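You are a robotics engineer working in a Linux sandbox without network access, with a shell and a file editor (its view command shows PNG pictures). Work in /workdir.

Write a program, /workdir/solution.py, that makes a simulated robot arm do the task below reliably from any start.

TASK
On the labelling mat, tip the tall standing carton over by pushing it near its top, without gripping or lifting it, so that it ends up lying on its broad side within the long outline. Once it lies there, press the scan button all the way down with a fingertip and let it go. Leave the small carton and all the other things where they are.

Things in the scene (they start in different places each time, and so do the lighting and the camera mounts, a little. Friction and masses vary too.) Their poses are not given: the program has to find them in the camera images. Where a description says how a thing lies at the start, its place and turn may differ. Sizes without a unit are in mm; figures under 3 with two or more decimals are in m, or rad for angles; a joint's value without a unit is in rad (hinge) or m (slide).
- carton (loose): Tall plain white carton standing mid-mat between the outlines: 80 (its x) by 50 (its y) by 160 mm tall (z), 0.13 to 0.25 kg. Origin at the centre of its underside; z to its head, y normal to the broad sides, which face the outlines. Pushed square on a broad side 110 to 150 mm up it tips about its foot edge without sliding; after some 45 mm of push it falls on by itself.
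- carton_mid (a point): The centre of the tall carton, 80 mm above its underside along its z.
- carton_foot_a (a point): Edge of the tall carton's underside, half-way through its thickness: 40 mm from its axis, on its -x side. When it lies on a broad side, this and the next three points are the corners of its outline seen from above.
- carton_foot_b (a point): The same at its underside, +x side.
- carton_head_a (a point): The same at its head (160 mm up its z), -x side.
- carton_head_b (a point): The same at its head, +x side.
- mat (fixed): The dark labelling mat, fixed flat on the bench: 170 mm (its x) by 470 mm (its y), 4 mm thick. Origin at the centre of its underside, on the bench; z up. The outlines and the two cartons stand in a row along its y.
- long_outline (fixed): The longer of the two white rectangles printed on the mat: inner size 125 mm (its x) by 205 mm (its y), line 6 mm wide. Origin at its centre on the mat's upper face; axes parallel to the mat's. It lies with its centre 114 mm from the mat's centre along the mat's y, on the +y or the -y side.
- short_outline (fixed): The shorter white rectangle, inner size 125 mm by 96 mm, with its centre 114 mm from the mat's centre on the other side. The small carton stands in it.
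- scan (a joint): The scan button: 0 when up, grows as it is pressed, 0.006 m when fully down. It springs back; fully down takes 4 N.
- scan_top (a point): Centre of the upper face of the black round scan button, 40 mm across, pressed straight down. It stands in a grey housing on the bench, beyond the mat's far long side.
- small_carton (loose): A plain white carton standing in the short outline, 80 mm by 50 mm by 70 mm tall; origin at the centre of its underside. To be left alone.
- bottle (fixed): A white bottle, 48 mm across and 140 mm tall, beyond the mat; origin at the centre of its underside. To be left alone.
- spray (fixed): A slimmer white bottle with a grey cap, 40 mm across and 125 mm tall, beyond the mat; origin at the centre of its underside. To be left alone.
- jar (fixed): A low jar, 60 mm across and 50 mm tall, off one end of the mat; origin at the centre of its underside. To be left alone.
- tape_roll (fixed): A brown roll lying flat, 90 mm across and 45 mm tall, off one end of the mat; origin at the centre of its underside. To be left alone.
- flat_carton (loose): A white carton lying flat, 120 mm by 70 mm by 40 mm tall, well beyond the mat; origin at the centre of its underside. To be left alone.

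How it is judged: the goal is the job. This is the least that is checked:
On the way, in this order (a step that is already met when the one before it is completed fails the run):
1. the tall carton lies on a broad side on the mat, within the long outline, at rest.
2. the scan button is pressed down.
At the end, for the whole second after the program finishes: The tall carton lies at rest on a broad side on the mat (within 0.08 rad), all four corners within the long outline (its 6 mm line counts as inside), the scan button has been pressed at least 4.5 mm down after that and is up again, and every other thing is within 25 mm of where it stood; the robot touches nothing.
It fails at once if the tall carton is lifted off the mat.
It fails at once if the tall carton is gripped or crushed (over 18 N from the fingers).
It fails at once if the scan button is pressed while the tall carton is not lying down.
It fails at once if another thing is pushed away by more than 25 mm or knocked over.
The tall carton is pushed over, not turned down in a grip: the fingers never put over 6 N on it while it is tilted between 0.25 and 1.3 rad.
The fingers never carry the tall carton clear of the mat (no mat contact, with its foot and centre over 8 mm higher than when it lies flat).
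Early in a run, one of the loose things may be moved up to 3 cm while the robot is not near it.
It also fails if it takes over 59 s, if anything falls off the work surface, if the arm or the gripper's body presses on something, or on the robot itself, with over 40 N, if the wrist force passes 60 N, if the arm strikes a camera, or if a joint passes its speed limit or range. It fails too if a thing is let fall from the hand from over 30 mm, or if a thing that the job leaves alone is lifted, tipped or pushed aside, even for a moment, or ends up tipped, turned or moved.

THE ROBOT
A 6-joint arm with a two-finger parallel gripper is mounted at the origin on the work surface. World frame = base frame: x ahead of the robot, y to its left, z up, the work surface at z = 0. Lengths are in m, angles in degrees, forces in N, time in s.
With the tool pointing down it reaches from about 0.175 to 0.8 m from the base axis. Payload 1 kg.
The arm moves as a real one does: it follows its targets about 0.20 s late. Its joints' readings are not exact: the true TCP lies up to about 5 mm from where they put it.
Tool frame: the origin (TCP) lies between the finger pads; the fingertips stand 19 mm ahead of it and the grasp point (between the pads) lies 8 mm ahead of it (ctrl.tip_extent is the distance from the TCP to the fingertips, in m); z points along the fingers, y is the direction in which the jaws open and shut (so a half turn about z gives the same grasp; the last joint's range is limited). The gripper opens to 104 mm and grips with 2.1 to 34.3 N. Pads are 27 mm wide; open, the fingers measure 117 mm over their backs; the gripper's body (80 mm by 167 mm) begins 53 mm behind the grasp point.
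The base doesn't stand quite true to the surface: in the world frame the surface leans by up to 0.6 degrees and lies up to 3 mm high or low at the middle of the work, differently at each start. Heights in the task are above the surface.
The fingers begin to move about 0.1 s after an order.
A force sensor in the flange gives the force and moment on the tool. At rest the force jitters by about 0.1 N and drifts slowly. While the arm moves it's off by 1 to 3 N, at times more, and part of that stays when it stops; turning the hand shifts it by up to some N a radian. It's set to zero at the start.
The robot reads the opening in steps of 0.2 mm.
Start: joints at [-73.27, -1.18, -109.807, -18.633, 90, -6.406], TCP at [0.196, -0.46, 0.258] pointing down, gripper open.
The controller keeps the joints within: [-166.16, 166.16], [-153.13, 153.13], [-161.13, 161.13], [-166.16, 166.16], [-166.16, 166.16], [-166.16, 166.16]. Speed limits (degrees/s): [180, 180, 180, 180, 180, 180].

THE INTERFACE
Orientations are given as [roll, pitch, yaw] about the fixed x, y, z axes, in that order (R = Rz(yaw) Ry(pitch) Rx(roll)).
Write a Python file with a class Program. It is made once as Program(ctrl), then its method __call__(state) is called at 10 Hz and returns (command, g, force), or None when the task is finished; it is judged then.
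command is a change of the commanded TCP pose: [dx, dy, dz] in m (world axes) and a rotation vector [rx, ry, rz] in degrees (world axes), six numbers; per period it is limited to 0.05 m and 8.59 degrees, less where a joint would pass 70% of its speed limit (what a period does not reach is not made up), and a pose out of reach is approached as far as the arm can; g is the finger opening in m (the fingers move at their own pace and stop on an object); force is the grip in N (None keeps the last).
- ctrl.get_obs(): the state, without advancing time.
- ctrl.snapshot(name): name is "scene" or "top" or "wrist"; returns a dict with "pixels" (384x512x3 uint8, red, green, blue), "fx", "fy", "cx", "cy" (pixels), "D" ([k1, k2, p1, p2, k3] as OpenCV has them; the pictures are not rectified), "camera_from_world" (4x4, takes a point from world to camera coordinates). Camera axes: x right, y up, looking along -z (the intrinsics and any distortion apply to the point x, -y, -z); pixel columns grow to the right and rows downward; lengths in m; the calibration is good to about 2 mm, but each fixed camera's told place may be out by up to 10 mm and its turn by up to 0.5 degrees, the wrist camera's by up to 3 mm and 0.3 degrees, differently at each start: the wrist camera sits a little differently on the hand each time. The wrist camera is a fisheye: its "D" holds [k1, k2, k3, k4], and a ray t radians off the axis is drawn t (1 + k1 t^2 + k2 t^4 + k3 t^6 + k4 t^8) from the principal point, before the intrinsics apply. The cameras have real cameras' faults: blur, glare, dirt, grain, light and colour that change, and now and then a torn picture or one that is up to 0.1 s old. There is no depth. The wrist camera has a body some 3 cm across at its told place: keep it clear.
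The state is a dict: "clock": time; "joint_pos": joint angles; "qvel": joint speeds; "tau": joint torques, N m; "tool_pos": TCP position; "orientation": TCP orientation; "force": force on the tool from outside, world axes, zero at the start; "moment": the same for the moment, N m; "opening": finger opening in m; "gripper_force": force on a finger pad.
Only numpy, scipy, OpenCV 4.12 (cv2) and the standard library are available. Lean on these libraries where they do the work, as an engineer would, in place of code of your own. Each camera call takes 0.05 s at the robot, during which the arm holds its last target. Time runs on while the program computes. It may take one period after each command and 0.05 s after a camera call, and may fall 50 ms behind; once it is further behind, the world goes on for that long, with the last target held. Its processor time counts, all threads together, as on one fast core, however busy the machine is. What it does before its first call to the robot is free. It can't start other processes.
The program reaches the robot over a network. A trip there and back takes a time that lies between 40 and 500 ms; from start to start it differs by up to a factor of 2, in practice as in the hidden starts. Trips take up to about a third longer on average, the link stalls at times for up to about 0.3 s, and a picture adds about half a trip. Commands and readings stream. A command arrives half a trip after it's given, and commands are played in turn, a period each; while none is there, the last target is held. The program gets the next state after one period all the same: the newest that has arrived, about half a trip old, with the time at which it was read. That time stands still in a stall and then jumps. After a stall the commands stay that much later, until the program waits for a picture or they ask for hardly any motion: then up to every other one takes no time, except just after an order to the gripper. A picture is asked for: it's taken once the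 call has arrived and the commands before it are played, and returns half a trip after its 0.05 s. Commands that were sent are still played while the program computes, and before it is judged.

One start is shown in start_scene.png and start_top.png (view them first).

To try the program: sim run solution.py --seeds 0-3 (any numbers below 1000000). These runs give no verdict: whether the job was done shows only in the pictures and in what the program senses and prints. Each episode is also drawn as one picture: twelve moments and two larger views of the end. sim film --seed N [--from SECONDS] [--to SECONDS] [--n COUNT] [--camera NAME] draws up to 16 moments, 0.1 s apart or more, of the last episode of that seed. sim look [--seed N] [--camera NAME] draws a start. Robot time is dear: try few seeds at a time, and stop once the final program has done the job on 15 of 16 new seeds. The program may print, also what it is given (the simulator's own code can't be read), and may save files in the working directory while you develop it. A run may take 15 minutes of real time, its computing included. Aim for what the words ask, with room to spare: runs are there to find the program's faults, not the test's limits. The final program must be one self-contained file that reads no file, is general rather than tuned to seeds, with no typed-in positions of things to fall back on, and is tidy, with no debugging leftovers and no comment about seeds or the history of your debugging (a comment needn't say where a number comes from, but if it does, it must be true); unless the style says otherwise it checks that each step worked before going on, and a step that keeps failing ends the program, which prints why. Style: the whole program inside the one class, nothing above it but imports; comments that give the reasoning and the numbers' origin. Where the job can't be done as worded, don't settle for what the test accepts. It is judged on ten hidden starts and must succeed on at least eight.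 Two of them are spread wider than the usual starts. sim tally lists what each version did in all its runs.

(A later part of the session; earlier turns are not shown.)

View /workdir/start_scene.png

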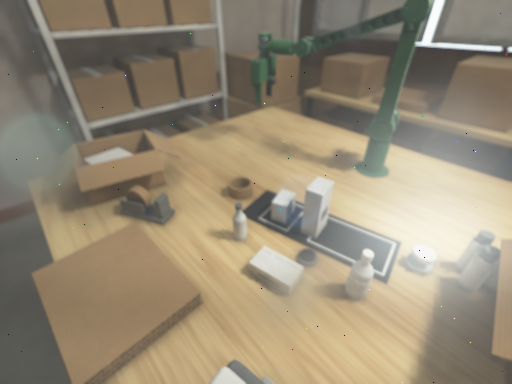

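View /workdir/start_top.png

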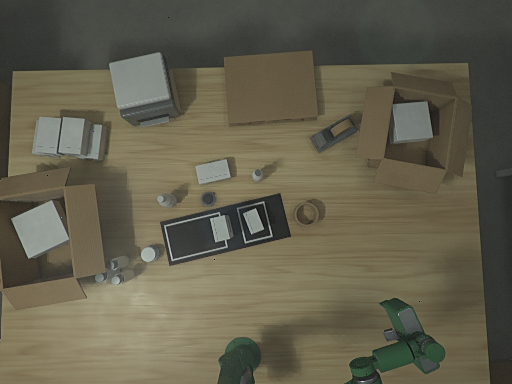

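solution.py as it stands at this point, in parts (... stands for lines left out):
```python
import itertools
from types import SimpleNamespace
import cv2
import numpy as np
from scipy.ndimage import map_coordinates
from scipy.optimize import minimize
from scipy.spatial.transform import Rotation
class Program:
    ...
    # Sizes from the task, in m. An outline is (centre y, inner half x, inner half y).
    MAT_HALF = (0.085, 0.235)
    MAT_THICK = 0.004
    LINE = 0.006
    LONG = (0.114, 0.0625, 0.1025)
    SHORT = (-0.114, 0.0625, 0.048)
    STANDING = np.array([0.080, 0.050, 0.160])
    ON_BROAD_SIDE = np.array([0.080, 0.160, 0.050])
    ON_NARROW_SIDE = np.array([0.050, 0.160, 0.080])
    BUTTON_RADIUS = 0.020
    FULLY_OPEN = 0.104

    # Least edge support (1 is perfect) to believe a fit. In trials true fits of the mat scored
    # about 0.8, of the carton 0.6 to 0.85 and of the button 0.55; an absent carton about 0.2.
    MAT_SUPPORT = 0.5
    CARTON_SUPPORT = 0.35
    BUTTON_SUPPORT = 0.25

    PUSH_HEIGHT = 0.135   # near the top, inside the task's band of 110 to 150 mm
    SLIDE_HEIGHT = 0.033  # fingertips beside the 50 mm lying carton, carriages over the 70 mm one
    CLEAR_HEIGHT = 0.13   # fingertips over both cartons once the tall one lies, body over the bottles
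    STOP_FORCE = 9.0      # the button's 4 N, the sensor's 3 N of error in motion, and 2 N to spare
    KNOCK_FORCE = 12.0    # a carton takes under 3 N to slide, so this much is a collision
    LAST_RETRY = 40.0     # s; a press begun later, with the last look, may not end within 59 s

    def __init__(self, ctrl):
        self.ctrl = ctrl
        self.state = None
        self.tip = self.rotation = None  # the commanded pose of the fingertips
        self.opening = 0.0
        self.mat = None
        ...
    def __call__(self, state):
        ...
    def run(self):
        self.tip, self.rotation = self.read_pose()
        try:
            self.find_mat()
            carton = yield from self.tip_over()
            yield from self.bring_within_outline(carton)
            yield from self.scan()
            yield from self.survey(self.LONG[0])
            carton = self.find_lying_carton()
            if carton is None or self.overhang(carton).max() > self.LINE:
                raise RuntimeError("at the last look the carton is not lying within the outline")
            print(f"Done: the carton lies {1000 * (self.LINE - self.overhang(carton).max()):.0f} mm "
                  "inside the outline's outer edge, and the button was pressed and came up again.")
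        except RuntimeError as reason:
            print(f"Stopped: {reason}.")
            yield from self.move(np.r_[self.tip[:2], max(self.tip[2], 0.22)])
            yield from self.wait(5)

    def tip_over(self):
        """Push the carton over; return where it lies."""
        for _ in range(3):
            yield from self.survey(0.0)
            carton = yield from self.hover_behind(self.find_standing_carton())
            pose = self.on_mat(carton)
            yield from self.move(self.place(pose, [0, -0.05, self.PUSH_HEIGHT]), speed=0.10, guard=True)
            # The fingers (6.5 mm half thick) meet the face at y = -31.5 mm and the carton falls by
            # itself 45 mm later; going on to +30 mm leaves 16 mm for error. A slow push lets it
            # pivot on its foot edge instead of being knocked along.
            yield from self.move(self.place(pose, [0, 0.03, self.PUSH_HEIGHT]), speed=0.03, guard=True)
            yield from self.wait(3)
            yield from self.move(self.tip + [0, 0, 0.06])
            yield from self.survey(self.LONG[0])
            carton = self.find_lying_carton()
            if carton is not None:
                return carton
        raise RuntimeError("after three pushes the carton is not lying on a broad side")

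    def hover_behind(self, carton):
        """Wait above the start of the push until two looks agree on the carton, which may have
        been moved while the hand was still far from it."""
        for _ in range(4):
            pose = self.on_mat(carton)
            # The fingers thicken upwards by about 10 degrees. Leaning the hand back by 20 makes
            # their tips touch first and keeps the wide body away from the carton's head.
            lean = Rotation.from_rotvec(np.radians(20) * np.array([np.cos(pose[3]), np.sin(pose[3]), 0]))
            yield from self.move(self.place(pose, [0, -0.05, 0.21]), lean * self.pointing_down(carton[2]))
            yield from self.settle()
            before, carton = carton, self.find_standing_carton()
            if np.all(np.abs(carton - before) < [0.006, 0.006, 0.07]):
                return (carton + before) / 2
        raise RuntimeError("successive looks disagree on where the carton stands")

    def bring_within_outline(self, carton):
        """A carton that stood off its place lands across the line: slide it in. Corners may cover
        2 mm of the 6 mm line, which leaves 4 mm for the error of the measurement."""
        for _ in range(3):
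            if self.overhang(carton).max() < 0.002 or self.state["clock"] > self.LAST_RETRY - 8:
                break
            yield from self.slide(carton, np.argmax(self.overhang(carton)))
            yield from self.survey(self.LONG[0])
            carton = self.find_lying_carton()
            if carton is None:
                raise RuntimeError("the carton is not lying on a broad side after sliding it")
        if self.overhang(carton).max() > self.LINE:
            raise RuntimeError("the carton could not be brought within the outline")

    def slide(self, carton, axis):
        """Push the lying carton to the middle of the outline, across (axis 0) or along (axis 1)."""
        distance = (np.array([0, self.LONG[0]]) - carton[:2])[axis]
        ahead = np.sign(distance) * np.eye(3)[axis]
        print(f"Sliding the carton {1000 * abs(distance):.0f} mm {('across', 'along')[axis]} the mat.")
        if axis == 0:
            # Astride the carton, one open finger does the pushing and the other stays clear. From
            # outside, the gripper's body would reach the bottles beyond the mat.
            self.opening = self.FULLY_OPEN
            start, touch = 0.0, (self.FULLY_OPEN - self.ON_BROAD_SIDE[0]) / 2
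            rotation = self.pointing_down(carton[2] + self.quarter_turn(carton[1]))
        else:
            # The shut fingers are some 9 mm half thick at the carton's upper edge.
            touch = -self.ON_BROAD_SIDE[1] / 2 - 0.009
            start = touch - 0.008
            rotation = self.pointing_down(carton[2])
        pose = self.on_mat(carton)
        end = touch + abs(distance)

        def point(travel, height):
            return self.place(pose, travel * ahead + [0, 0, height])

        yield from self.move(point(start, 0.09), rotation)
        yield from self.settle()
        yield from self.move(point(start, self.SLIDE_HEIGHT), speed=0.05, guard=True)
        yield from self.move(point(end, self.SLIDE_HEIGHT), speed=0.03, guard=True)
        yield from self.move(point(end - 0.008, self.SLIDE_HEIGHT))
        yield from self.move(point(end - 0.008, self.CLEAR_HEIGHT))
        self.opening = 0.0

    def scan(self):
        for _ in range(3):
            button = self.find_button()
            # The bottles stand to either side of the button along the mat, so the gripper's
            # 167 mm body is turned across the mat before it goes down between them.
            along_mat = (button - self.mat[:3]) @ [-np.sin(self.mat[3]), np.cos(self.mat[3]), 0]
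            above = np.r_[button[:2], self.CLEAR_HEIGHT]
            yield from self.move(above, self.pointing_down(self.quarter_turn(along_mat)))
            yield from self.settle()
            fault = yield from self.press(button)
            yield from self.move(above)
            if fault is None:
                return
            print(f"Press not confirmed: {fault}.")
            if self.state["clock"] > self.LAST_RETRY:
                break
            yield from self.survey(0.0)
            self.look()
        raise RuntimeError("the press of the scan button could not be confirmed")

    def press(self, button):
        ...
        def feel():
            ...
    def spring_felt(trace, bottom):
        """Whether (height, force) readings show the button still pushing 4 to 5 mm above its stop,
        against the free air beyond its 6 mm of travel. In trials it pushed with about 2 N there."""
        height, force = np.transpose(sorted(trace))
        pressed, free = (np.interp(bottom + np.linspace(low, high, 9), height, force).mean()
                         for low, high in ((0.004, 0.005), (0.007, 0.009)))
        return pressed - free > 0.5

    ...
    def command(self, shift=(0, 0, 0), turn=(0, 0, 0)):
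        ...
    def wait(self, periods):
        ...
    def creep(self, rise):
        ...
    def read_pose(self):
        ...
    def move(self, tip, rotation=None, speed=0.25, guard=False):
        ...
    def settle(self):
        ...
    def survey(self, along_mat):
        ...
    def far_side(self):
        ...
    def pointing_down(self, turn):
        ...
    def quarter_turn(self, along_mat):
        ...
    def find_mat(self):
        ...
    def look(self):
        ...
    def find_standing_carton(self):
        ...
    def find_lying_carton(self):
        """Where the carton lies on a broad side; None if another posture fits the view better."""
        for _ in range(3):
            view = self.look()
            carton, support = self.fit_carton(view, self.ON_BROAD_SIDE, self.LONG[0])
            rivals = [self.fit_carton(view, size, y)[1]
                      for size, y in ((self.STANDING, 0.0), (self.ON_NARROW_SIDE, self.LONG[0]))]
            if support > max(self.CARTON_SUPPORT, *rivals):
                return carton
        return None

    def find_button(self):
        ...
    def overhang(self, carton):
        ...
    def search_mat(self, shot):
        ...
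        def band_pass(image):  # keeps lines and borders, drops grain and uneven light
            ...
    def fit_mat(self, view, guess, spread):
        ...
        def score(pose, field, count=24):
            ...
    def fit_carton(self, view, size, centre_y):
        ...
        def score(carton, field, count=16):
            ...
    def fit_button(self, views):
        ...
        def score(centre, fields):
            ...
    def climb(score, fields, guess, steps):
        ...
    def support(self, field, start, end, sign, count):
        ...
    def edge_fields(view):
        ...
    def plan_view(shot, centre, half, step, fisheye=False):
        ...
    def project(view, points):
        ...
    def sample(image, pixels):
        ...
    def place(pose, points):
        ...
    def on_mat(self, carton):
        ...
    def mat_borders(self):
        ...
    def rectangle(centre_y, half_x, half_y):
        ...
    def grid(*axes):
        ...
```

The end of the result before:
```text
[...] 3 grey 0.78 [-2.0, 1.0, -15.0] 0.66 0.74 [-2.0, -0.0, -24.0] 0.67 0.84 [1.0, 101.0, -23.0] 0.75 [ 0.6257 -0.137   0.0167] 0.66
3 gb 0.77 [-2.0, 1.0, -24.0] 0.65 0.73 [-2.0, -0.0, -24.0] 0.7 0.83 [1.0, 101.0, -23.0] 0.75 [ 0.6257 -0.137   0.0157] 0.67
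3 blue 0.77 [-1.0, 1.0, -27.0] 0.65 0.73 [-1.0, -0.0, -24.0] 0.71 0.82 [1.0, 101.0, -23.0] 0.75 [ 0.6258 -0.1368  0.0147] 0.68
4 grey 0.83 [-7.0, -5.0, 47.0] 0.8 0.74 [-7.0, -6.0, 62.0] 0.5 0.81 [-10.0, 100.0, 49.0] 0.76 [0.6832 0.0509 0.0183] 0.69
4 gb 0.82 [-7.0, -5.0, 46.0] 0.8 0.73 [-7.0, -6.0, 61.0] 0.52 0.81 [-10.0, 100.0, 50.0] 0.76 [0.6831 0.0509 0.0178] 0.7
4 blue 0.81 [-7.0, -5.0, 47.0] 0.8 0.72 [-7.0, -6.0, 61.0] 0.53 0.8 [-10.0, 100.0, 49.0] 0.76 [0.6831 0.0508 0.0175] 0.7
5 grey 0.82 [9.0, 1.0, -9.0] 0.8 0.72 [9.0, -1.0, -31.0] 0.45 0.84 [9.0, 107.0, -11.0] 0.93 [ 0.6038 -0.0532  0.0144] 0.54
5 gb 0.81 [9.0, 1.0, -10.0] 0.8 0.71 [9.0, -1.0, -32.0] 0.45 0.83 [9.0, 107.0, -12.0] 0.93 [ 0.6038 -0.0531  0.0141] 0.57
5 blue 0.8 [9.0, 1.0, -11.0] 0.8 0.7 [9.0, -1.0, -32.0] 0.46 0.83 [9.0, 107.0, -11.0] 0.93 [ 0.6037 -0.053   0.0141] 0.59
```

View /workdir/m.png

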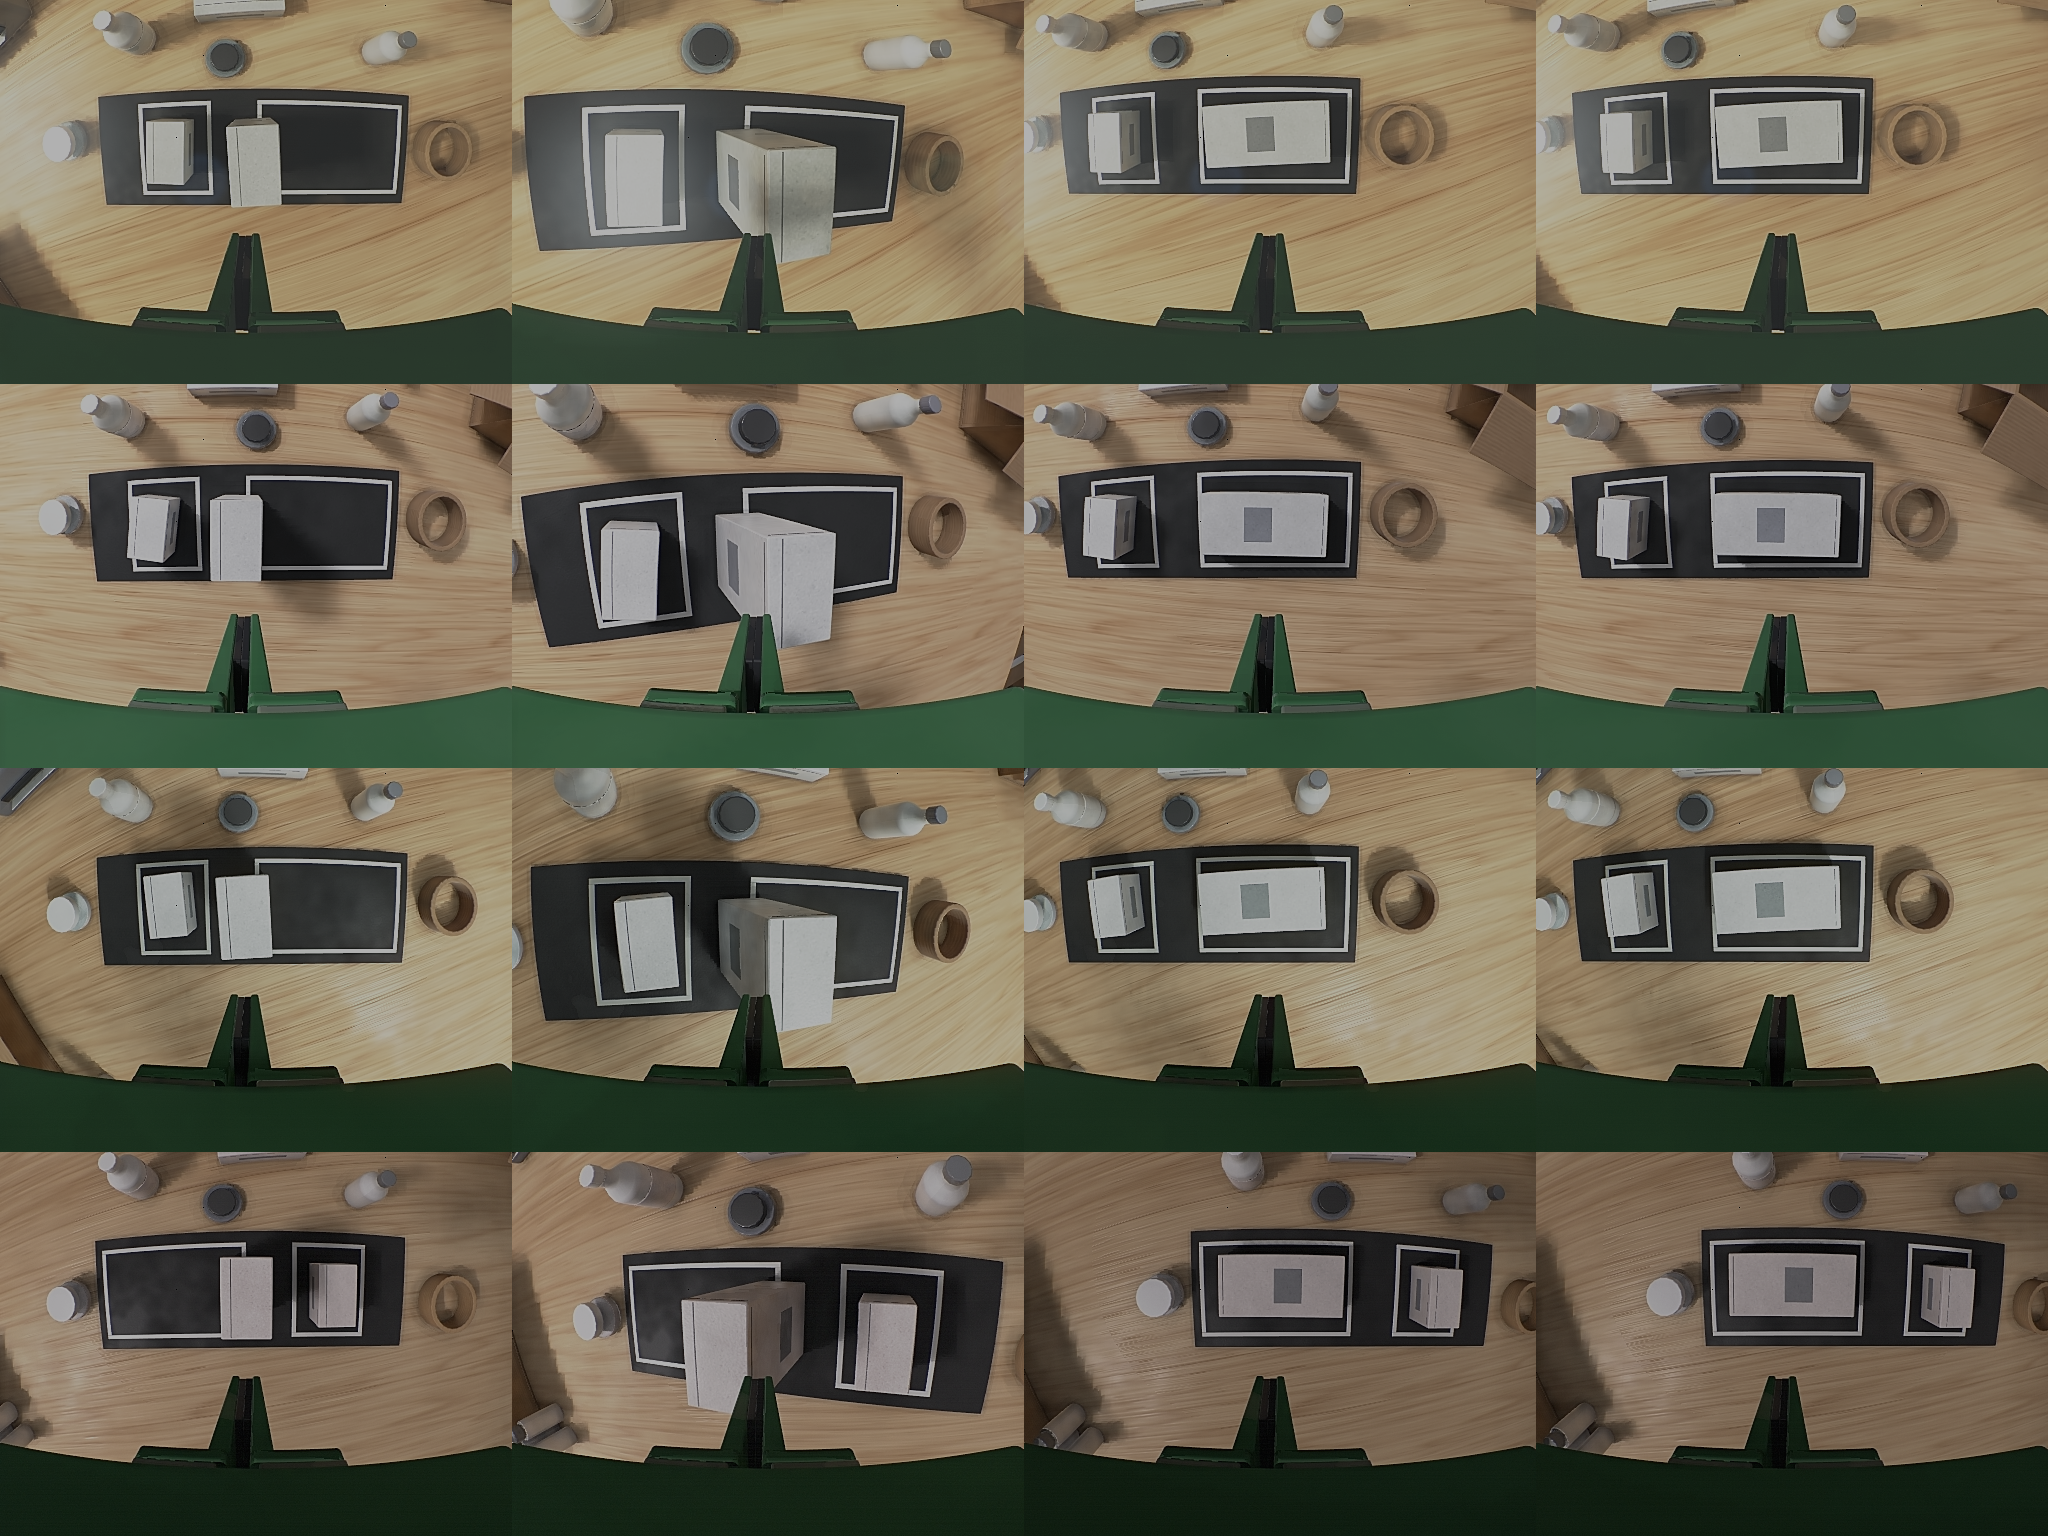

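```bash
cd /workdir; python3 - <<'E'
s=open('solution.py').read()
def rep(a,b):
    global s
    assert s.count(a)==1,a
    s=s.replace(a,b)
rep('''    # about 0.8, of the carton 0.6 to 0.85 and of the button 0.55; an absent carton about 0.2.''','''    # 0.7 or more, of the carton and the button 0.45 or more; an absent carton about 0.2.''')
rep("CARTON_SUPPORT = 0.35","CARTON_SUPPORT = 0.3")
rep('''    LAST_RETRY = 40.0     # s; a press begun later, with the last look, may not end within 59 s
''','''
    # Latest times to begin optional steps and still end within 59 s. In trials a slide took
    # about 10 s, a press with its approach 16 s and a look from above 4 s.
    LAST_SLIDE = 26.0
    LAST_PRESS = 35.0
    LAST_LOOK = 52.0
''')
rep('''            yield from self.bring_within_outline(carton)
            yield from self.scan()
            yield from self.survey(self.LONG[0])
            carton = self.find_lying_carton()
            if carton is None or self.overhang(carton).max() > self.LINE:
                raise RuntimeError("at the last look the carton is not lying within the outline")
''','''            carton = yield from self.bring_within_outline(carton)
            yield from self.scan()
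            if self.state["clock"] < self.LAST_LOOK:
                yield from self.survey(self.LONG[0])
                carton = self.find_lying_carton()
                if carton is None or self.overhang(carton).max() > self.LINE:
                    raise RuntimeError("at the last look the carton is not lying within the outline")
''')
rep('''            yield from self.move(self.place(pose, [0, -0.05, 0.21]), lean * self.pointing_down(carton[2]))
''','''            # 20 mm towards the robot, the fingers hide less of the carton from the camera.
            hover = self.place(pose, [-0.02 * self.far_side(), -0.05, 0.22])
            yield from self.move(hover, lean * self.pointing_down(carton[2]))
''')
rep('''        2 mm of the 6 mm line, which leaves 4 mm for the error of the measurement."""
        for _ in range(3):
            if self.overhang(carton).max() < 0.002 or self.state["clock"] > self.LAST_RETRY - 8:
                break
            yield from self.slide(carton, np.argmax(self.overhang(carton)))
''','''        2 mm of the 6 mm line, which leaves 4 mm for the error of the measurement. Return where
        it then lies."""
        for _ in range(3):
            if self.overhang(carton).max() < 0.002 or self.state["clock"] > self.LAST_SLIDE:
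                break
            axis = np.argmax(self.overhang(carton))
            yield from self.slide(carton, axis, (0, self.LONG[0])[axis] - carton[axis])
''')
rep('''brought within the outline")
''','''brought within the outline")
        return carton
''')
rep('''    def slide(self, carton, axis):
        """Push the lying carton to the middle of the outline, across (axis 0) or along (axis 1)."""
        distance = (np.array([0, self.LONG[0]]) - carton[:2])[axis]
''','''    def slide(self, carton, axis, distance):
        """Push the lying carton by a signed distance across the mat (axis 0) or along it (axis 1)."""
''')
rep("self.LAST_RETRY:","self.LAST_PRESS:")
rep('''still pushing 4 to 5 mm above its stop,
        against the free air beyond its 6 mm of travel. In trials it pushed with about 2 N there."""''','''still pushing 3 to 5 mm above its stop,
        against the free air beyond its 6 mm of travel. In trials it pushed with about 2 N there."""''')
rep("((0.004, 0.005), (0.007, 0.009))","((0.003, 0.005), (0.007, 0.010))")
rep("pressed - free > 0.5","pressed - free > 0.7")
open('solution.py','w').write(s)
E
cat > slidetail.py <<'E'
    LAST_SLIDE = 40
    def bring_within_outline(s, carton):
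        axis, goal = [(0, 0.032*s.far_side()), (0, -0.032*s.far_side()), (1, 0.076), (1, 0.141)][s._id % 4]
        yield from s.slide(carton, axis, goal - carton[axis])
        yield from s.survey(s.LONG[0])
        carton = s.find_lying_carton()
        print('displaced', s.overhang(carton))
        return (yield from super().bring_within_outline(carton))
    def scan(s):
        s.LAST_LOOK = 0
        yield from s.wait(1)
E
cat solution.py devtail.py slidetail.py > devslide.py; sim run devslide.py --seeds 6-9
```

```text
seed 6: ran (24.61 s, 0.49 s of it while the program computed)
  peaks (forces smoothed over 0.04 s; joint_speed as a share of its limit): {'wrist_N': 1.59, 'joint_speed': 0.29}
  printed:
    log 7
     fixed 0.8 top carton [0.0081, 0.0031, -0.0302] fixed 0.51 t4.0 mat [0.4569, 0.041, 0.0083, 6.1863] 0.81
       box 0.16 [0.0101, 0.0015, -0.0436] 0.76
     t6.2 mat [0.4578, 0.0402, 0.0087, 6.1865] 0.73
       box 0.16 [0.0101, 0.0002, -0.051] 0.54
     t13.4 mat [0.457, 0.0396, 0.008, 6.1857] 0.84
       box 0.05 [0.0133, 0.1081, -0.0454] 0.9
       box 0.16 [0.0107, 0.0549, -0.0375] 0.25
       box 0.08 [0.028, 0.1015, -0.0403] 0.43
    Sliding the carton 33 mm along the mat.
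     t22.3 mat [0.4569, 0.0397, 0.0081, 6.1858] 0.79
       box 0.05 [0.0149, 0.1362, -0.042] 0.84
       box 0.16 [0.0212, 0.0154, 0.0006] 0.04
       box 0.08 [0.0293, 0.1276, -0.0414] 0.41
    displaced [-0.00429585  0.00128802]
    Done: the carton lies 5 mm inside the outline's outer edge, and the button was pressed and came up again.
seed 7: ran (36.13 s, 0.63 s of it while the program computed)
  peaks (forces smoothed over 0.04 s; joint_speed as a share of its limit): {'wrist_N': 2.4, 'joint_speed': 0.35}
  printed:
    log 8
     fixed 0.78 top carton [0.0022, 0.0014, 0.0374] fixed 0.49 t3.9 mat [0.5337, 0.0664, 0.0045, 2.9269] 0.78
       box 0.16 [0.0001, 0.0015, 0.0438] 0.72
     t5.7 mat [0.5342, 0.0661, 0.0045, 2.9257] 0.75
       box 0.16 [-0.001, 0.0008, 0.0471] 0.74
     t13.1 mat [0.5337, 0.0675, 0.0053, 2.9267] 0.86
       box 0.05 [-0.0049, 0.1071, 0.0489] 0.84
       box 0.16 [-0.0257, 0.0508, 0.0398] 0.18
       box 0.08 [-0.0191, 0.1011, 0.0507] 0.44
    Sliding the carton 27 mm across the mat.
     t23.5 mat [0.5337, 0.0675, 0.0053, 2.9275] 0.79
       box 0.05 [-0.0289, 0.1061, 0.0499] 0.58
       box 0.16 [-0.0072, -0.0577, -0.0936] 0.27
       box 0.08 [-0.018, 0.101, 0.0496] 0.45
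    displaced [ 0.01031151 -0.0127354 ]
    Sliding the carton 29 mm across the mat.
     t34.0 mat [0.5337, 0.0675, 0.0051, 2.9268] 0.85
       box 0.05 [0.0015, 0.1077, 0.0517] 0.87
       box 0.16 [0.0049, 0.0522, 0.039] 0.25
       box 0.08 [-0.0126, 0.1016, 0.0535] 0.45
    Done: the carton lies 20 mm inside the outline's outer edge, and the button was pressed and came up again.
seed 8: ran (37.66 s, 0.68 s of it while the program computed)
  peaks (forces smoothed over 0.04 s; joint_speed as a share of its limit): {'wrist_N': 5.5, 'joint_speed': 0.34}
  printed:
    log 9
     fixed 0.78 top carton [-0.0043, 0.0024, -0.0373] fixed 0.5 t4.1 mat [0.4629, 0.0656, 0.0034, 0.2305] 0.81
       box 0.16 [-0.0034, 0.002, -0.0286] 0.69
     t6.3 mat [0.4635, 0.0659, 0.0036, 0.2303] 0.77
       box 0.16 [-0.0032, 0.0012, -0.0311] 0.62
     t13.4 mat [0.4623, 0.0643, 0.0031, 0.2298] 0.86
       box 0.05 [-0.0019, 0.1057, -0.0223] 0.84
       box 0.16 [-0.0039, 0.0513, 0.0105] 0.22
       box 0.08 [-0.0098, 0.0996, -0.0253] 0.39
    Sliding the carton 30 mm across the mat.
     t24.3 mat [0.4624, 0.0643, 0.0029, 0.2302] 0.71
       box 0.05 [-0.0348, 0.1065, -0.0203] 0.67
       box 0.16 [-0.0387, 0.0529, 0.0451] 0.2
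       box 0.08 [-0.0225, 0.1002, -0.0577] 0.38
    displaced [ 0.0138864  -0.01415731]
    Sliding the carton 35 mm across the mat.
     t35.3 mat [0.4626, 0.0643, 0.0029, 0.2304] 0.87
       box 0.05 [-0.0043, 0.1061, -0.0217] 0.86
       box 0.16 [-0.0065, 0.0524, 0.0132] 0.23
       box 0.08 [0.0097, 0.0995, -0.0259] 0.44
    Done: the carton lies 20 mm inside the outline's outer edge, and the button was pressed and came up again.
seed 9: ran (33.21 s, 0.55 s of it while the program computed)
  peaks (forces smoothed over 0.04 s; joint_speed as a share of its limit): {'wrist_N': 1.22, 'joint_speed': 0.3}
  printed:
    log 6
     fixed 0.78 top carton [0.0063, 0.0047, -0.0137] fixed 0.5 t3.8 mat [0.466, -0.0117, 0.0035, 0.2236] 0.78
       box 0.16 [0.006, 0.0031, -0.0253] 0.65
     t6.0 mat [0.4666, -0.0119, 0.0036, 0.2222] 0.75
       box 0.16 [0.0065, 0.0021, -0.0217] 0.53
     t13.1 mat [0.4658, -0.0128, 0.0029, 0.2239] 0.85
       box 0.05 [0.0078, 0.1088, -0.0185] 0.91
       box 0.16 [0.0097, -0.0296, -0.0525] 0.2
       box 0.08 [-0.001, 0.103, -0.0197] 0.42
    Sliding the carton 33 mm along the mat.
     t21.8 mat [0.4658, -0.0128, 0.0028, 0.2235] 0.81
       box 0.05 [0.0076, 0.0765, -0.016] 0.88
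       box 0.16 [0.0074, 0.051, -0.0089] 0.37
       box 0.08 [-0.0011, 0.073, -0.0178] 0.4
    displaced [-0.01358569  0.01565176]
    Sliding the carton 38 mm along the mat.
     t30.8 mat [0.4658, -0.0127, 0.0029, 0.2236] 0.85
       box 0.05 [0.0087, 0.1089, -0.0174] 0.91
       box 0.16 [0.0094, -0.0297, -0.0527] 0.2
       box 0.08 [-0.0001, 0.1031, -0.0199] 0.42
    Done: the carton lies 18 mm inside the outline's outer edge, and the button was pressed and came up again.
seed 6 drawn, picture: /workdir/pics/film_10_6.png
seed 7 drawn, picture: /workdir/pics/film_10_7.png
seed 8 drawn, picture: /workdir/pics/film_10_8.png
seed 9 drawn, picture: /workdir/pics/film_10_9.png
4 run
```

```bash
cd /workdir; sim film --seed 8 --from 26 --to 33 --n 12 --camera wrist; sim film --seed 7 --from 25 --to 31 --n 8; python3 -c "
import pickle,numpy as np
L,S=pickle.load(open('data/r9.pkl','rb'))
for s in S[::3]:
  if 15<s['clock']<23 or 26<s['clock']<34: print(round(s['clock'],1),s['tool_pos'].round(3),s['force'].round(1),round(s['gripper_force'],1),round(s['opening'],4))"
```

```text
picture: /workdir/pics/part_1_8.png
picture: /workdir/pics/part_2_7.png
15.0 [0.419 0.173 0.327] [5.4 0.  0.7] 0.0 0.103
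15.3 [0.421 0.172 0.301] [ 5.   0.9 -0.3] 0.0 0.1038
15.6 [0.425 0.171 0.261] [3.1 0.9 1. ] 0.0 0.1038
15.9 [0.429 0.17  0.22 ] [ 3.3 -1.4  0.4] 0.0 0.1038
16.2 [0.433 0.169 0.171] [ 1.1 -0.1  0.1] 0.0 0.1038
16.5 [0.435 0.168 0.136] [-0.3  0.7 -0.4] 0.0 0.1038
16.8 [0.437 0.167 0.117] [-0.5  0.2 -0.3] 0.0 0.1038
17.1 [0.437 0.167 0.113] [-0.   2.   0.2] 0.0 0.1038
17.4 [0.436 0.167 0.113] [-0.3  1.4 -0.1] 0.0 0.1038
17.6 [0.436 0.167 0.113] [-0.5  1.5 -0.1] 0.0 0.1038
18.0 [0.436 0.167 0.108] [-0.5  1.6  0.2] 0.0 0.1038
18.3 [0.436 0.167 0.093] [-0.3  1.1 -0.5] 0.0 0.1038
18.6 [0.436 0.167 0.075] [-0.5  0.6 -0. ] 0.0 0.1038
18.9 [0.436 0.167 0.06 ] [-1.   1.4 -0.1] 0.0 0.1038
19.2 [0.436 0.167 0.055] [-0.5  1.6 -0.3] 0.0 0.1038
19.5 [0.432 0.166 0.054] [-0.4  1.8  0.4] 0.0 0.1038
19.8 [0.424 0.163 0.055] [ 0.8  1.3 -0.8] 0.5 0.1038
20.1 [0.412 0.161 0.055] [ 0.9  1.4 -0.7] 0.5 0.1038
20.4 [0.403 0.16  0.055] [ 0.7  0.4 -0.7] 0.5 0.1038
20.7 [0.396 0.158 0.055] [ 0.8  1.9 -0.8] 0.5 0.1038
21.0 [0.398 0.159 0.055] [-1.2  1.  -0.2] 0.0 0.1038
21.3 [0.402 0.16  0.072] [-0.4  1.7  0.1] 0.0 0.1038
21.6 [0.404 0.161 0.128] [-1.3  0.8 -0.8] 0.0 0.1038
21.9 [0.402 0.161 0.153] [-0.9  0.8 -0.4] 0.0 0.0467
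22.2 [0.404 0.161 0.169] [-1.1  0.7 -0.2] 0.0 0.0004
22.5 [0.406 0.162 0.197] [ 0.7  1.4 -1.4] 0.0 0.0004
22.8 [0.409 0.164 0.229] [ 2.2 -1.4 -0.2] 0.0 0.0004
26.1 [0.415 0.17  0.31 ] [5.6 0.7 0.8] 0.0 0.1038
26.5 [0.412 0.168 0.258] [4.4 0.1 0.2] 0.0 0.1038
26.8 [0.41  0.166 0.218] [ 1.   1.1 -0.7] 0.0 0.1038
27.1 [0.408 0.164 0.173] [1.2 0.1 0.2] 0.0 0.1038
27.4 [0.406 0.162 0.138] [0.3 0.4 0.4] 0.0 0.1038
27.7 [0.405 0.161 0.12 ] [-0.9  1.6  0.7] 0.0 0.1038
28.0 [0.404 0.16  0.113] [-0.7  1.2  0.5] 0.0 0.1038
28.3 [0.404 0.16  0.112] [-0.7  1.1  0.2] 0.0 0.1038
28.6 [0.404 0.16  0.112] [-0.4  1.2  0.3] 0.0 0.1038
28.9 [0.404 0.16  0.106] [ 0.2  0.6 -0.2] 0.0 0.1038
29.2 [0.404 0.16  0.091] [-0.4  1.7  0. ] 0.0 0.1038
29.5 [0.404 0.16  0.072] [-1.1  0.4 -0.5] 0.0 0.1038
29.8 [0.404 0.16  0.059] [-0.5  1.3 -0.2] 0.0 0.1038
30.1 [0.404 0.16  0.055] [-0.8  0.7  1. ] 0.0 0.1038
30.4 [0.409 0.161 0.054] [-0.   1.4 -0.2] 0.0 0.1038
30.7 [0.418 0.163 0.055] [-0.4  0.9 -1.2] 0.0 0.1038
31.0 [0.429 0.165 0.054] [-1.8  1.2 -1.3] 0.5 0.1038
31.3 [0.441 0.168 0.054] [-1.9  0.3 -0.8] 0.4 0.1038
31.6 [0.447 0.169 0.055] [-0.8  0.7 -0.8] 0.4 0.1038
31.9 [0.448 0.169 0.055] [ 0.1  0.6 -0.6] 0.0 0.1038
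32.2 [0.443 0.168 0.063] [-0.1  0.6 -0.2] 0.0 0.1038
32.5 [0.443 0.166 0.117] [-1.9  1.2 -1. ] 0.0 0.1038
32.8 [0.441 0.168 0.15 ] [ 0.8  0.1 -0.2] 0.0 0.068
33.1 [0.44  0.167 0.163] [ 0.7  1.3 -0.2] 0.0 0.0016
33.4 [0.437 0.168 0.187] [ 0.6  0.6 -0.6] 0.0 0.0004
33.6 [0.433 0.168 0.217] [ 2.4  0.3 -0.3] 0.0 0.0004
34.0 [0.428 0.169 0.26 ] [ 4.2 -0.5  1.3] 0.0 0.0004
```

View /workdir/pics/part_1_8.png

View /workdir/pics/part_2_7.png

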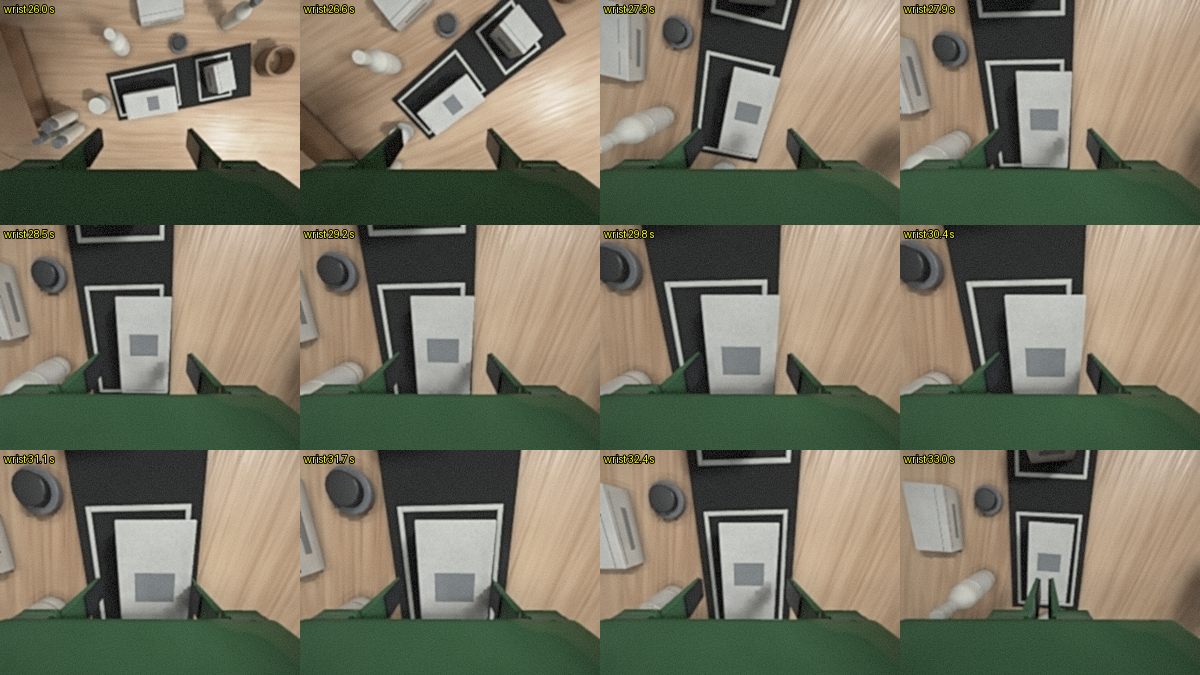

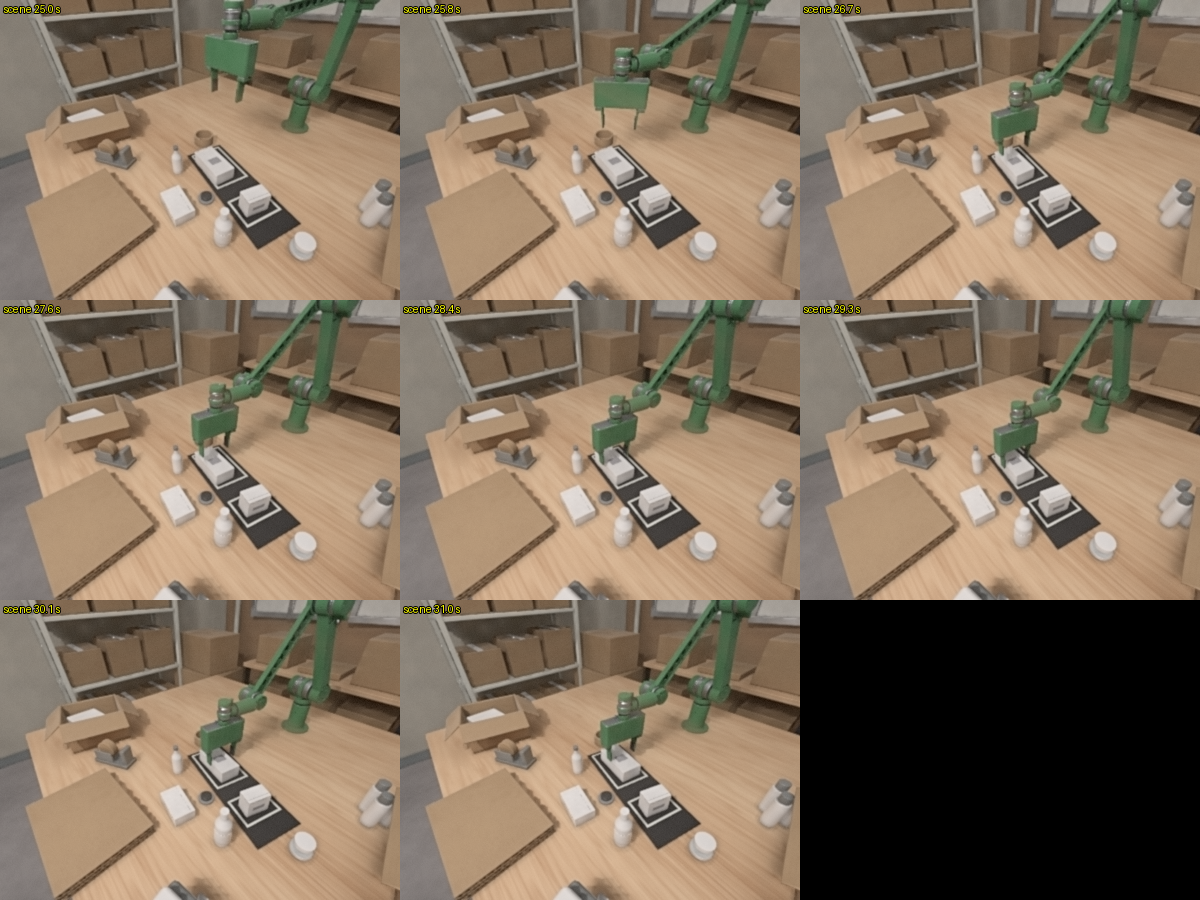

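```bash
cd /workdir; python3 -c "
import pickle,numpy as np
L,S=pickle.load(open('data/r9.pkl','rb'))
F=np.array([s['force'] for s in S]);t=np.array([s['clock'] for s in S]);g=np.array([s['gripper_force'] for s in S])
for i in np.where((t>7.5)&(t<11.5))[0]: print(round(t[i],1),F[i].round(1),g[i].round(2))
d=np.linalg.norm(np.diff(F,axis=0),axis=1); k=np.argsort(-d)[:5]; print(t[k],d[k]); k=np.argsort(-g)[:5]; print(t[k],g[k])
"
cat > t5.py <<'E'
import cv2,numpy as np,pickle,sys
from solution import Program
rows=[]
for a in sys.argv[1:]:
    L,_=pickle.load(open(f'data/r{a}.pkl','rb'))
    P=Program(None); m=P.search_mat(L[0][1]); o=[]
    W=[L[0]]+[x for x in L if x[0]=='wrist']
    for n,d in (W[0],W[1],W[2],W[3],W[-1]):
        v=P.plan_view(d,m,.36,.0015,n=='wrist'); P.mat,q=P.fit_mat(v,m,.036)
        c,s=P.fit_carton(v,np.array([.08,.05,.07]),-.114); o.append((c*1000).round().astype(int).tolist())
    print(a,*o)
E
python3 t5.py 1 2 3 4 5 6 7 8 9
```

```text
7.6 [ 5.4  0.6 -0.4] 0.0
7.6 [ 5.3  1.5 -1.5] 0.0
7.7 [ 6.5  0.9 -0.2] 0.0
7.8 [ 5.9  1.5 -0.3] 0.0
7.9 [ 5.4  0.3 -1.3] 0.0
8.0 [ 5.9  0.7 -1.3] 0.0
8.1 [ 5.6  0.5 -1.6] 0.0
8.2 [ 5.3  0.3 -1.8] 0.0
8.4 [ 6.4  1.  -1.5] 0.0
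8.4 [ 5.4  1.2 -1. ] 0.0
8.5 [ 5.3  1.  -0.7] 0.0
8.6 [ 5.5  0.5 -0.9] 0.0
8.7 [ 6.1  0.6 -1.1] 0.0
8.8 [ 5.4  1.2 -1.2] 0.0
8.9 [ 6.1  0.8 -1.4] 0.0
9.0 [ 6.7  0.2 -2. ] 0.0
9.2 [ 6.3  0.3 -1.5] 0.0
9.2 [ 5.6  0.3 -1.9] 0.0
9.4 [ 5.7  1.  -1.3] 0.0
9.4 [ 5.   0.6 -2. ] 0.25
9.5 [ 4.5  1.  -1.4] 0.22
9.6 [ 5.3 -0.2 -0.6] 0.2
9.7 [ 6.2  0.6 -1.2] 0.17
9.8 [ 6.4  0.5 -0.4] 0.15
9.9 [ 6.1  0.8 -1.1] 0.13
10.0 [ 5.3  0.2 -1.2] 0.1
10.1 [ 5.8  0.1 -1. ] 0.07
10.2 [ 6.6  0.5 -0.4] 0.04
10.3 [ 6.7  0.3 -2. ] 0.03
10.4 [ 5.5  1.1 -1.3] 0.0
10.5 [ 5.6  0.2 -1.1] 0.0
10.6 [ 5.8  0.5 -0.6] 0.0
10.7 [ 6.1  0.2 -1.4] 0.0
10.8 [ 5.5  0.5 -1.6] 0.0
10.9 [ 5.   0.1 -1.6] 0.0
11.0 [ 5.6  1.5 -0.9] 0.0
11.0 [ 6.   1.6 -1. ] 0.0
11.2 [ 5.6  1.3 -1.8] 0.0
11.4 [ 5.7  1.  -1.9] 0.0
11.4 [ 5.5  1.2 -2. ] 0.0
[30.7    30.8     3.1083  2.7417 26.6   ] [6.8716311  5.25296223 4.30758775 3.34671477 3.17723666]
[30.8    30.8833 19.725  20.0333 20.6333] [2.09380142 0.6647807  0.56784466 0.53421093 0.53159885]
1 [2, -106, 70] [1, -106, 72] [2, -106, 65] [1, -107, 37] [2, -106, 60]
2 [-5, -111, -42] [-5, -110, -70] [-4, -111, -42] [-5, -111, -50] [-5, -111, -36]
3 [-3, -119, -152] [-4, -118, -146] [-4, -118, -146] [-4, -118, -152] [-4, -118, -141]
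4 [-11, -106, 52] [-11, -106, 56] [-11, -107, 63] [-11, -106, 48] [-11, -106, 54]
5 [0, -111, 7] [1, -110, 10] [-1, -111, 12] [0, -110, 11] [0, -110, 9]
6 [5, -120, -68] [5, -120, -88] [6, -119, -64] [6, -119, -61] [6, -119, -61]
7 [-7, -105, 34] [-7, -106, 38] [-7, -106, 29] [-7, -106, 22] [-7, -106, 23]
8 [-8, -130, -64] [-7, -118, -83] [-8, -116, -84] [-8, -117, -87] [-8, -116, -94]
9 [2, -112, 124] [3, -111, 121] [3, -112, 123] [3, -111, 130] [2, -111, 128]
```

```bash
cd /workdir; python3 - <<'E'
s=open('solution.py').read()
def rep(a,b):
    global s
    assert s.count(a)==1,a
    s=s.replace(a,b)
rep("    ON_NARROW_SIDE = np.array([0.050, 0.160, 0.080])\n","")
s=s.replace("ON_BROAD_SIDE","LYING")
rep('''            rivals = [self.fit_carton(view, size, y)[1]
                      for size, y in ((self.STANDING, 0.0), (self.ON_NARROW_SIDE, self.LONG[0]))]
            if support > max(self.CARTON_SUPPORT, *rivals):''','''            _, standing = self.fit_carton(view, self.STANDING, 0.0)
            if support > max(self.CARTON_SUPPORT, standing):''')
rep("None if another posture fits the view better.","None if it is not seen so, or seems to stand.")
rep("CARTON_SUPPORT = 0.3","CARTON_SUPPORT = 0.35")
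rep('''            # The shut fingers are some 9 mm half thick at the carton's upper edge.
            touch = -self.LYING[1] / 2 - 0.009
            start = touch - 0.008''','''            # The shut fingers start 10 mm clear of the carton's end.
            touch = -self.LYING[1] / 2 - self.FINGER_THICK
            start = touch - 0.010''')
rep("    FULLY_OPEN = 0.104\n","    FULLY_OPEN = 0.104\n    FINGER_THICK = 0.0065  # half of the 117 mm over the open fingers' backs less the 104 mm between\n")
rep("point(end, self.SLIDE_HEIGHT), speed=0.03","point(end, self.SLIDE_HEIGHT), speed=0.02")
rep("carriages over the 70 mm one","body well over the 70 mm one")
rep('''            # The fingers thicken upwards by about 10 degrees. Leaning the hand back by 20 makes
            # their tips touch first and keeps the wide body away from the carton's head.''','''            # The fingers thicken upwards. Leaning the hand back by 20 degrees makes their tips
            # touch first and keeps the wide body away from the carton's head.''')
rep("The fingers (6.5 mm half thick) meet the face at y = -31.5 mm and the carton falls by","A finger's back meets the face with the tips at y = -31.5 mm and the carton falls by")
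open('solution.py','w').write(s)
E
sim run solution.py --seeds 100-107
```

```text
seed 100: ran (33.59 s, 0.3 s of it while the program computed)
  peaks (forces smoothed over 0.04 s; joint_speed as a share of its limit): {'wrist_N': 16.46, 'joint_speed': 0.4}
  printed:
    Done: the carton lies 20 mm inside the outline's outer edge, and the button was pressed and came up again.
seed 101: ran (35.93 s, 0.41 s of it while the program computed)
  peaks (forces smoothed over 0.04 s; joint_speed as a share of its limit): {'wrist_N': 18.25, 'joint_speed': 0.32}
  printed:
    Done: the carton lies 16 mm inside the outline's outer edge, and the button was pressed and came up again.
seed 102: ran (35.24 s, 0.33 s of it while the program computed)
  peaks (forces smoothed over 0.04 s; joint_speed as a share of its limit): {'wrist_N': 19.67, 'joint_speed': 0.39}
  printed:
    Done: the carton lies 14 mm inside the outline's outer edge, and the button was pressed and came up again.
seed 103: ran (34.33 s, 0.47 s of it while the program computed)
  peaks (forces smoothed over 0.04 s; joint_speed as a share of its limit): {'wrist_N': 20.18, 'joint_speed': 0.35}
  printed:
    Done: the carton lies 16 mm inside the outline's outer edge, and the button was pressed and came up again.
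seed 104: ran (33.97 s, 0.34 s of it while the program computed)
  peaks (forces smoothed over 0.04 s; joint_speed as a share of its limit): {'wrist_N': 16.46, 'joint_speed': 0.31}
  printed:
    Done: the carton lies 17 mm inside the outline's outer edge, and the button was pressed and came up again.
seed 105: ran (34.5 s, 0.27 s of it while the program computed)
  peaks (forces smoothed over 0.04 s; joint_speed as a share of its limit): {'wrist_N': 16.73, 'joint_speed': 0.4}
  printed:
    Done: the carton lies 22 mm inside the outline's outer edge, and the button was pressed and came up again.
seed 106: ran (34.58 s, 0.31 s of it while the program computed)
  peaks (forces smoothed over 0.04 s; joint_speed as a share of its limit): {'wrist_N': 19.09, 'joint_speed': 0.39}
  printed:
    Done: the carton lies 16 mm inside the outline's outer edge, and the button was pressed and came up again.
seed 107: ran (34.43 s, 0.38 s of it while the program computed)
  peaks (forces smoothed over 0.04 s; joint_speed as a share of its limit): {'wrist_N': 16.02, 'joint_speed': 0.4}
  printed:
    Done: the carton lies 17 mm inside the outline's outer edge, and the button was pressed and came up again.
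seed 100 drawn, picture: /workdir/pics/film_18_100.png
seed 101 drawn, picture: /workdir/pics/film_18_101.png
seed 102 drawn, picture: /workdir/pics/film_18_102.png
seed 103 drawn, picture: /workdir/pics/film_18_103.png
seed 104 drawn, picture: /workdir/pics/film_18_104.png
seed 105 drawn, picture: /workdir/pics/film_18_105.png
seed 106 drawn, picture: /workdir/pics/film_18_106.png
seed 107 drawn, picture: /workdir/pics/film_18_107.png
8 run
```

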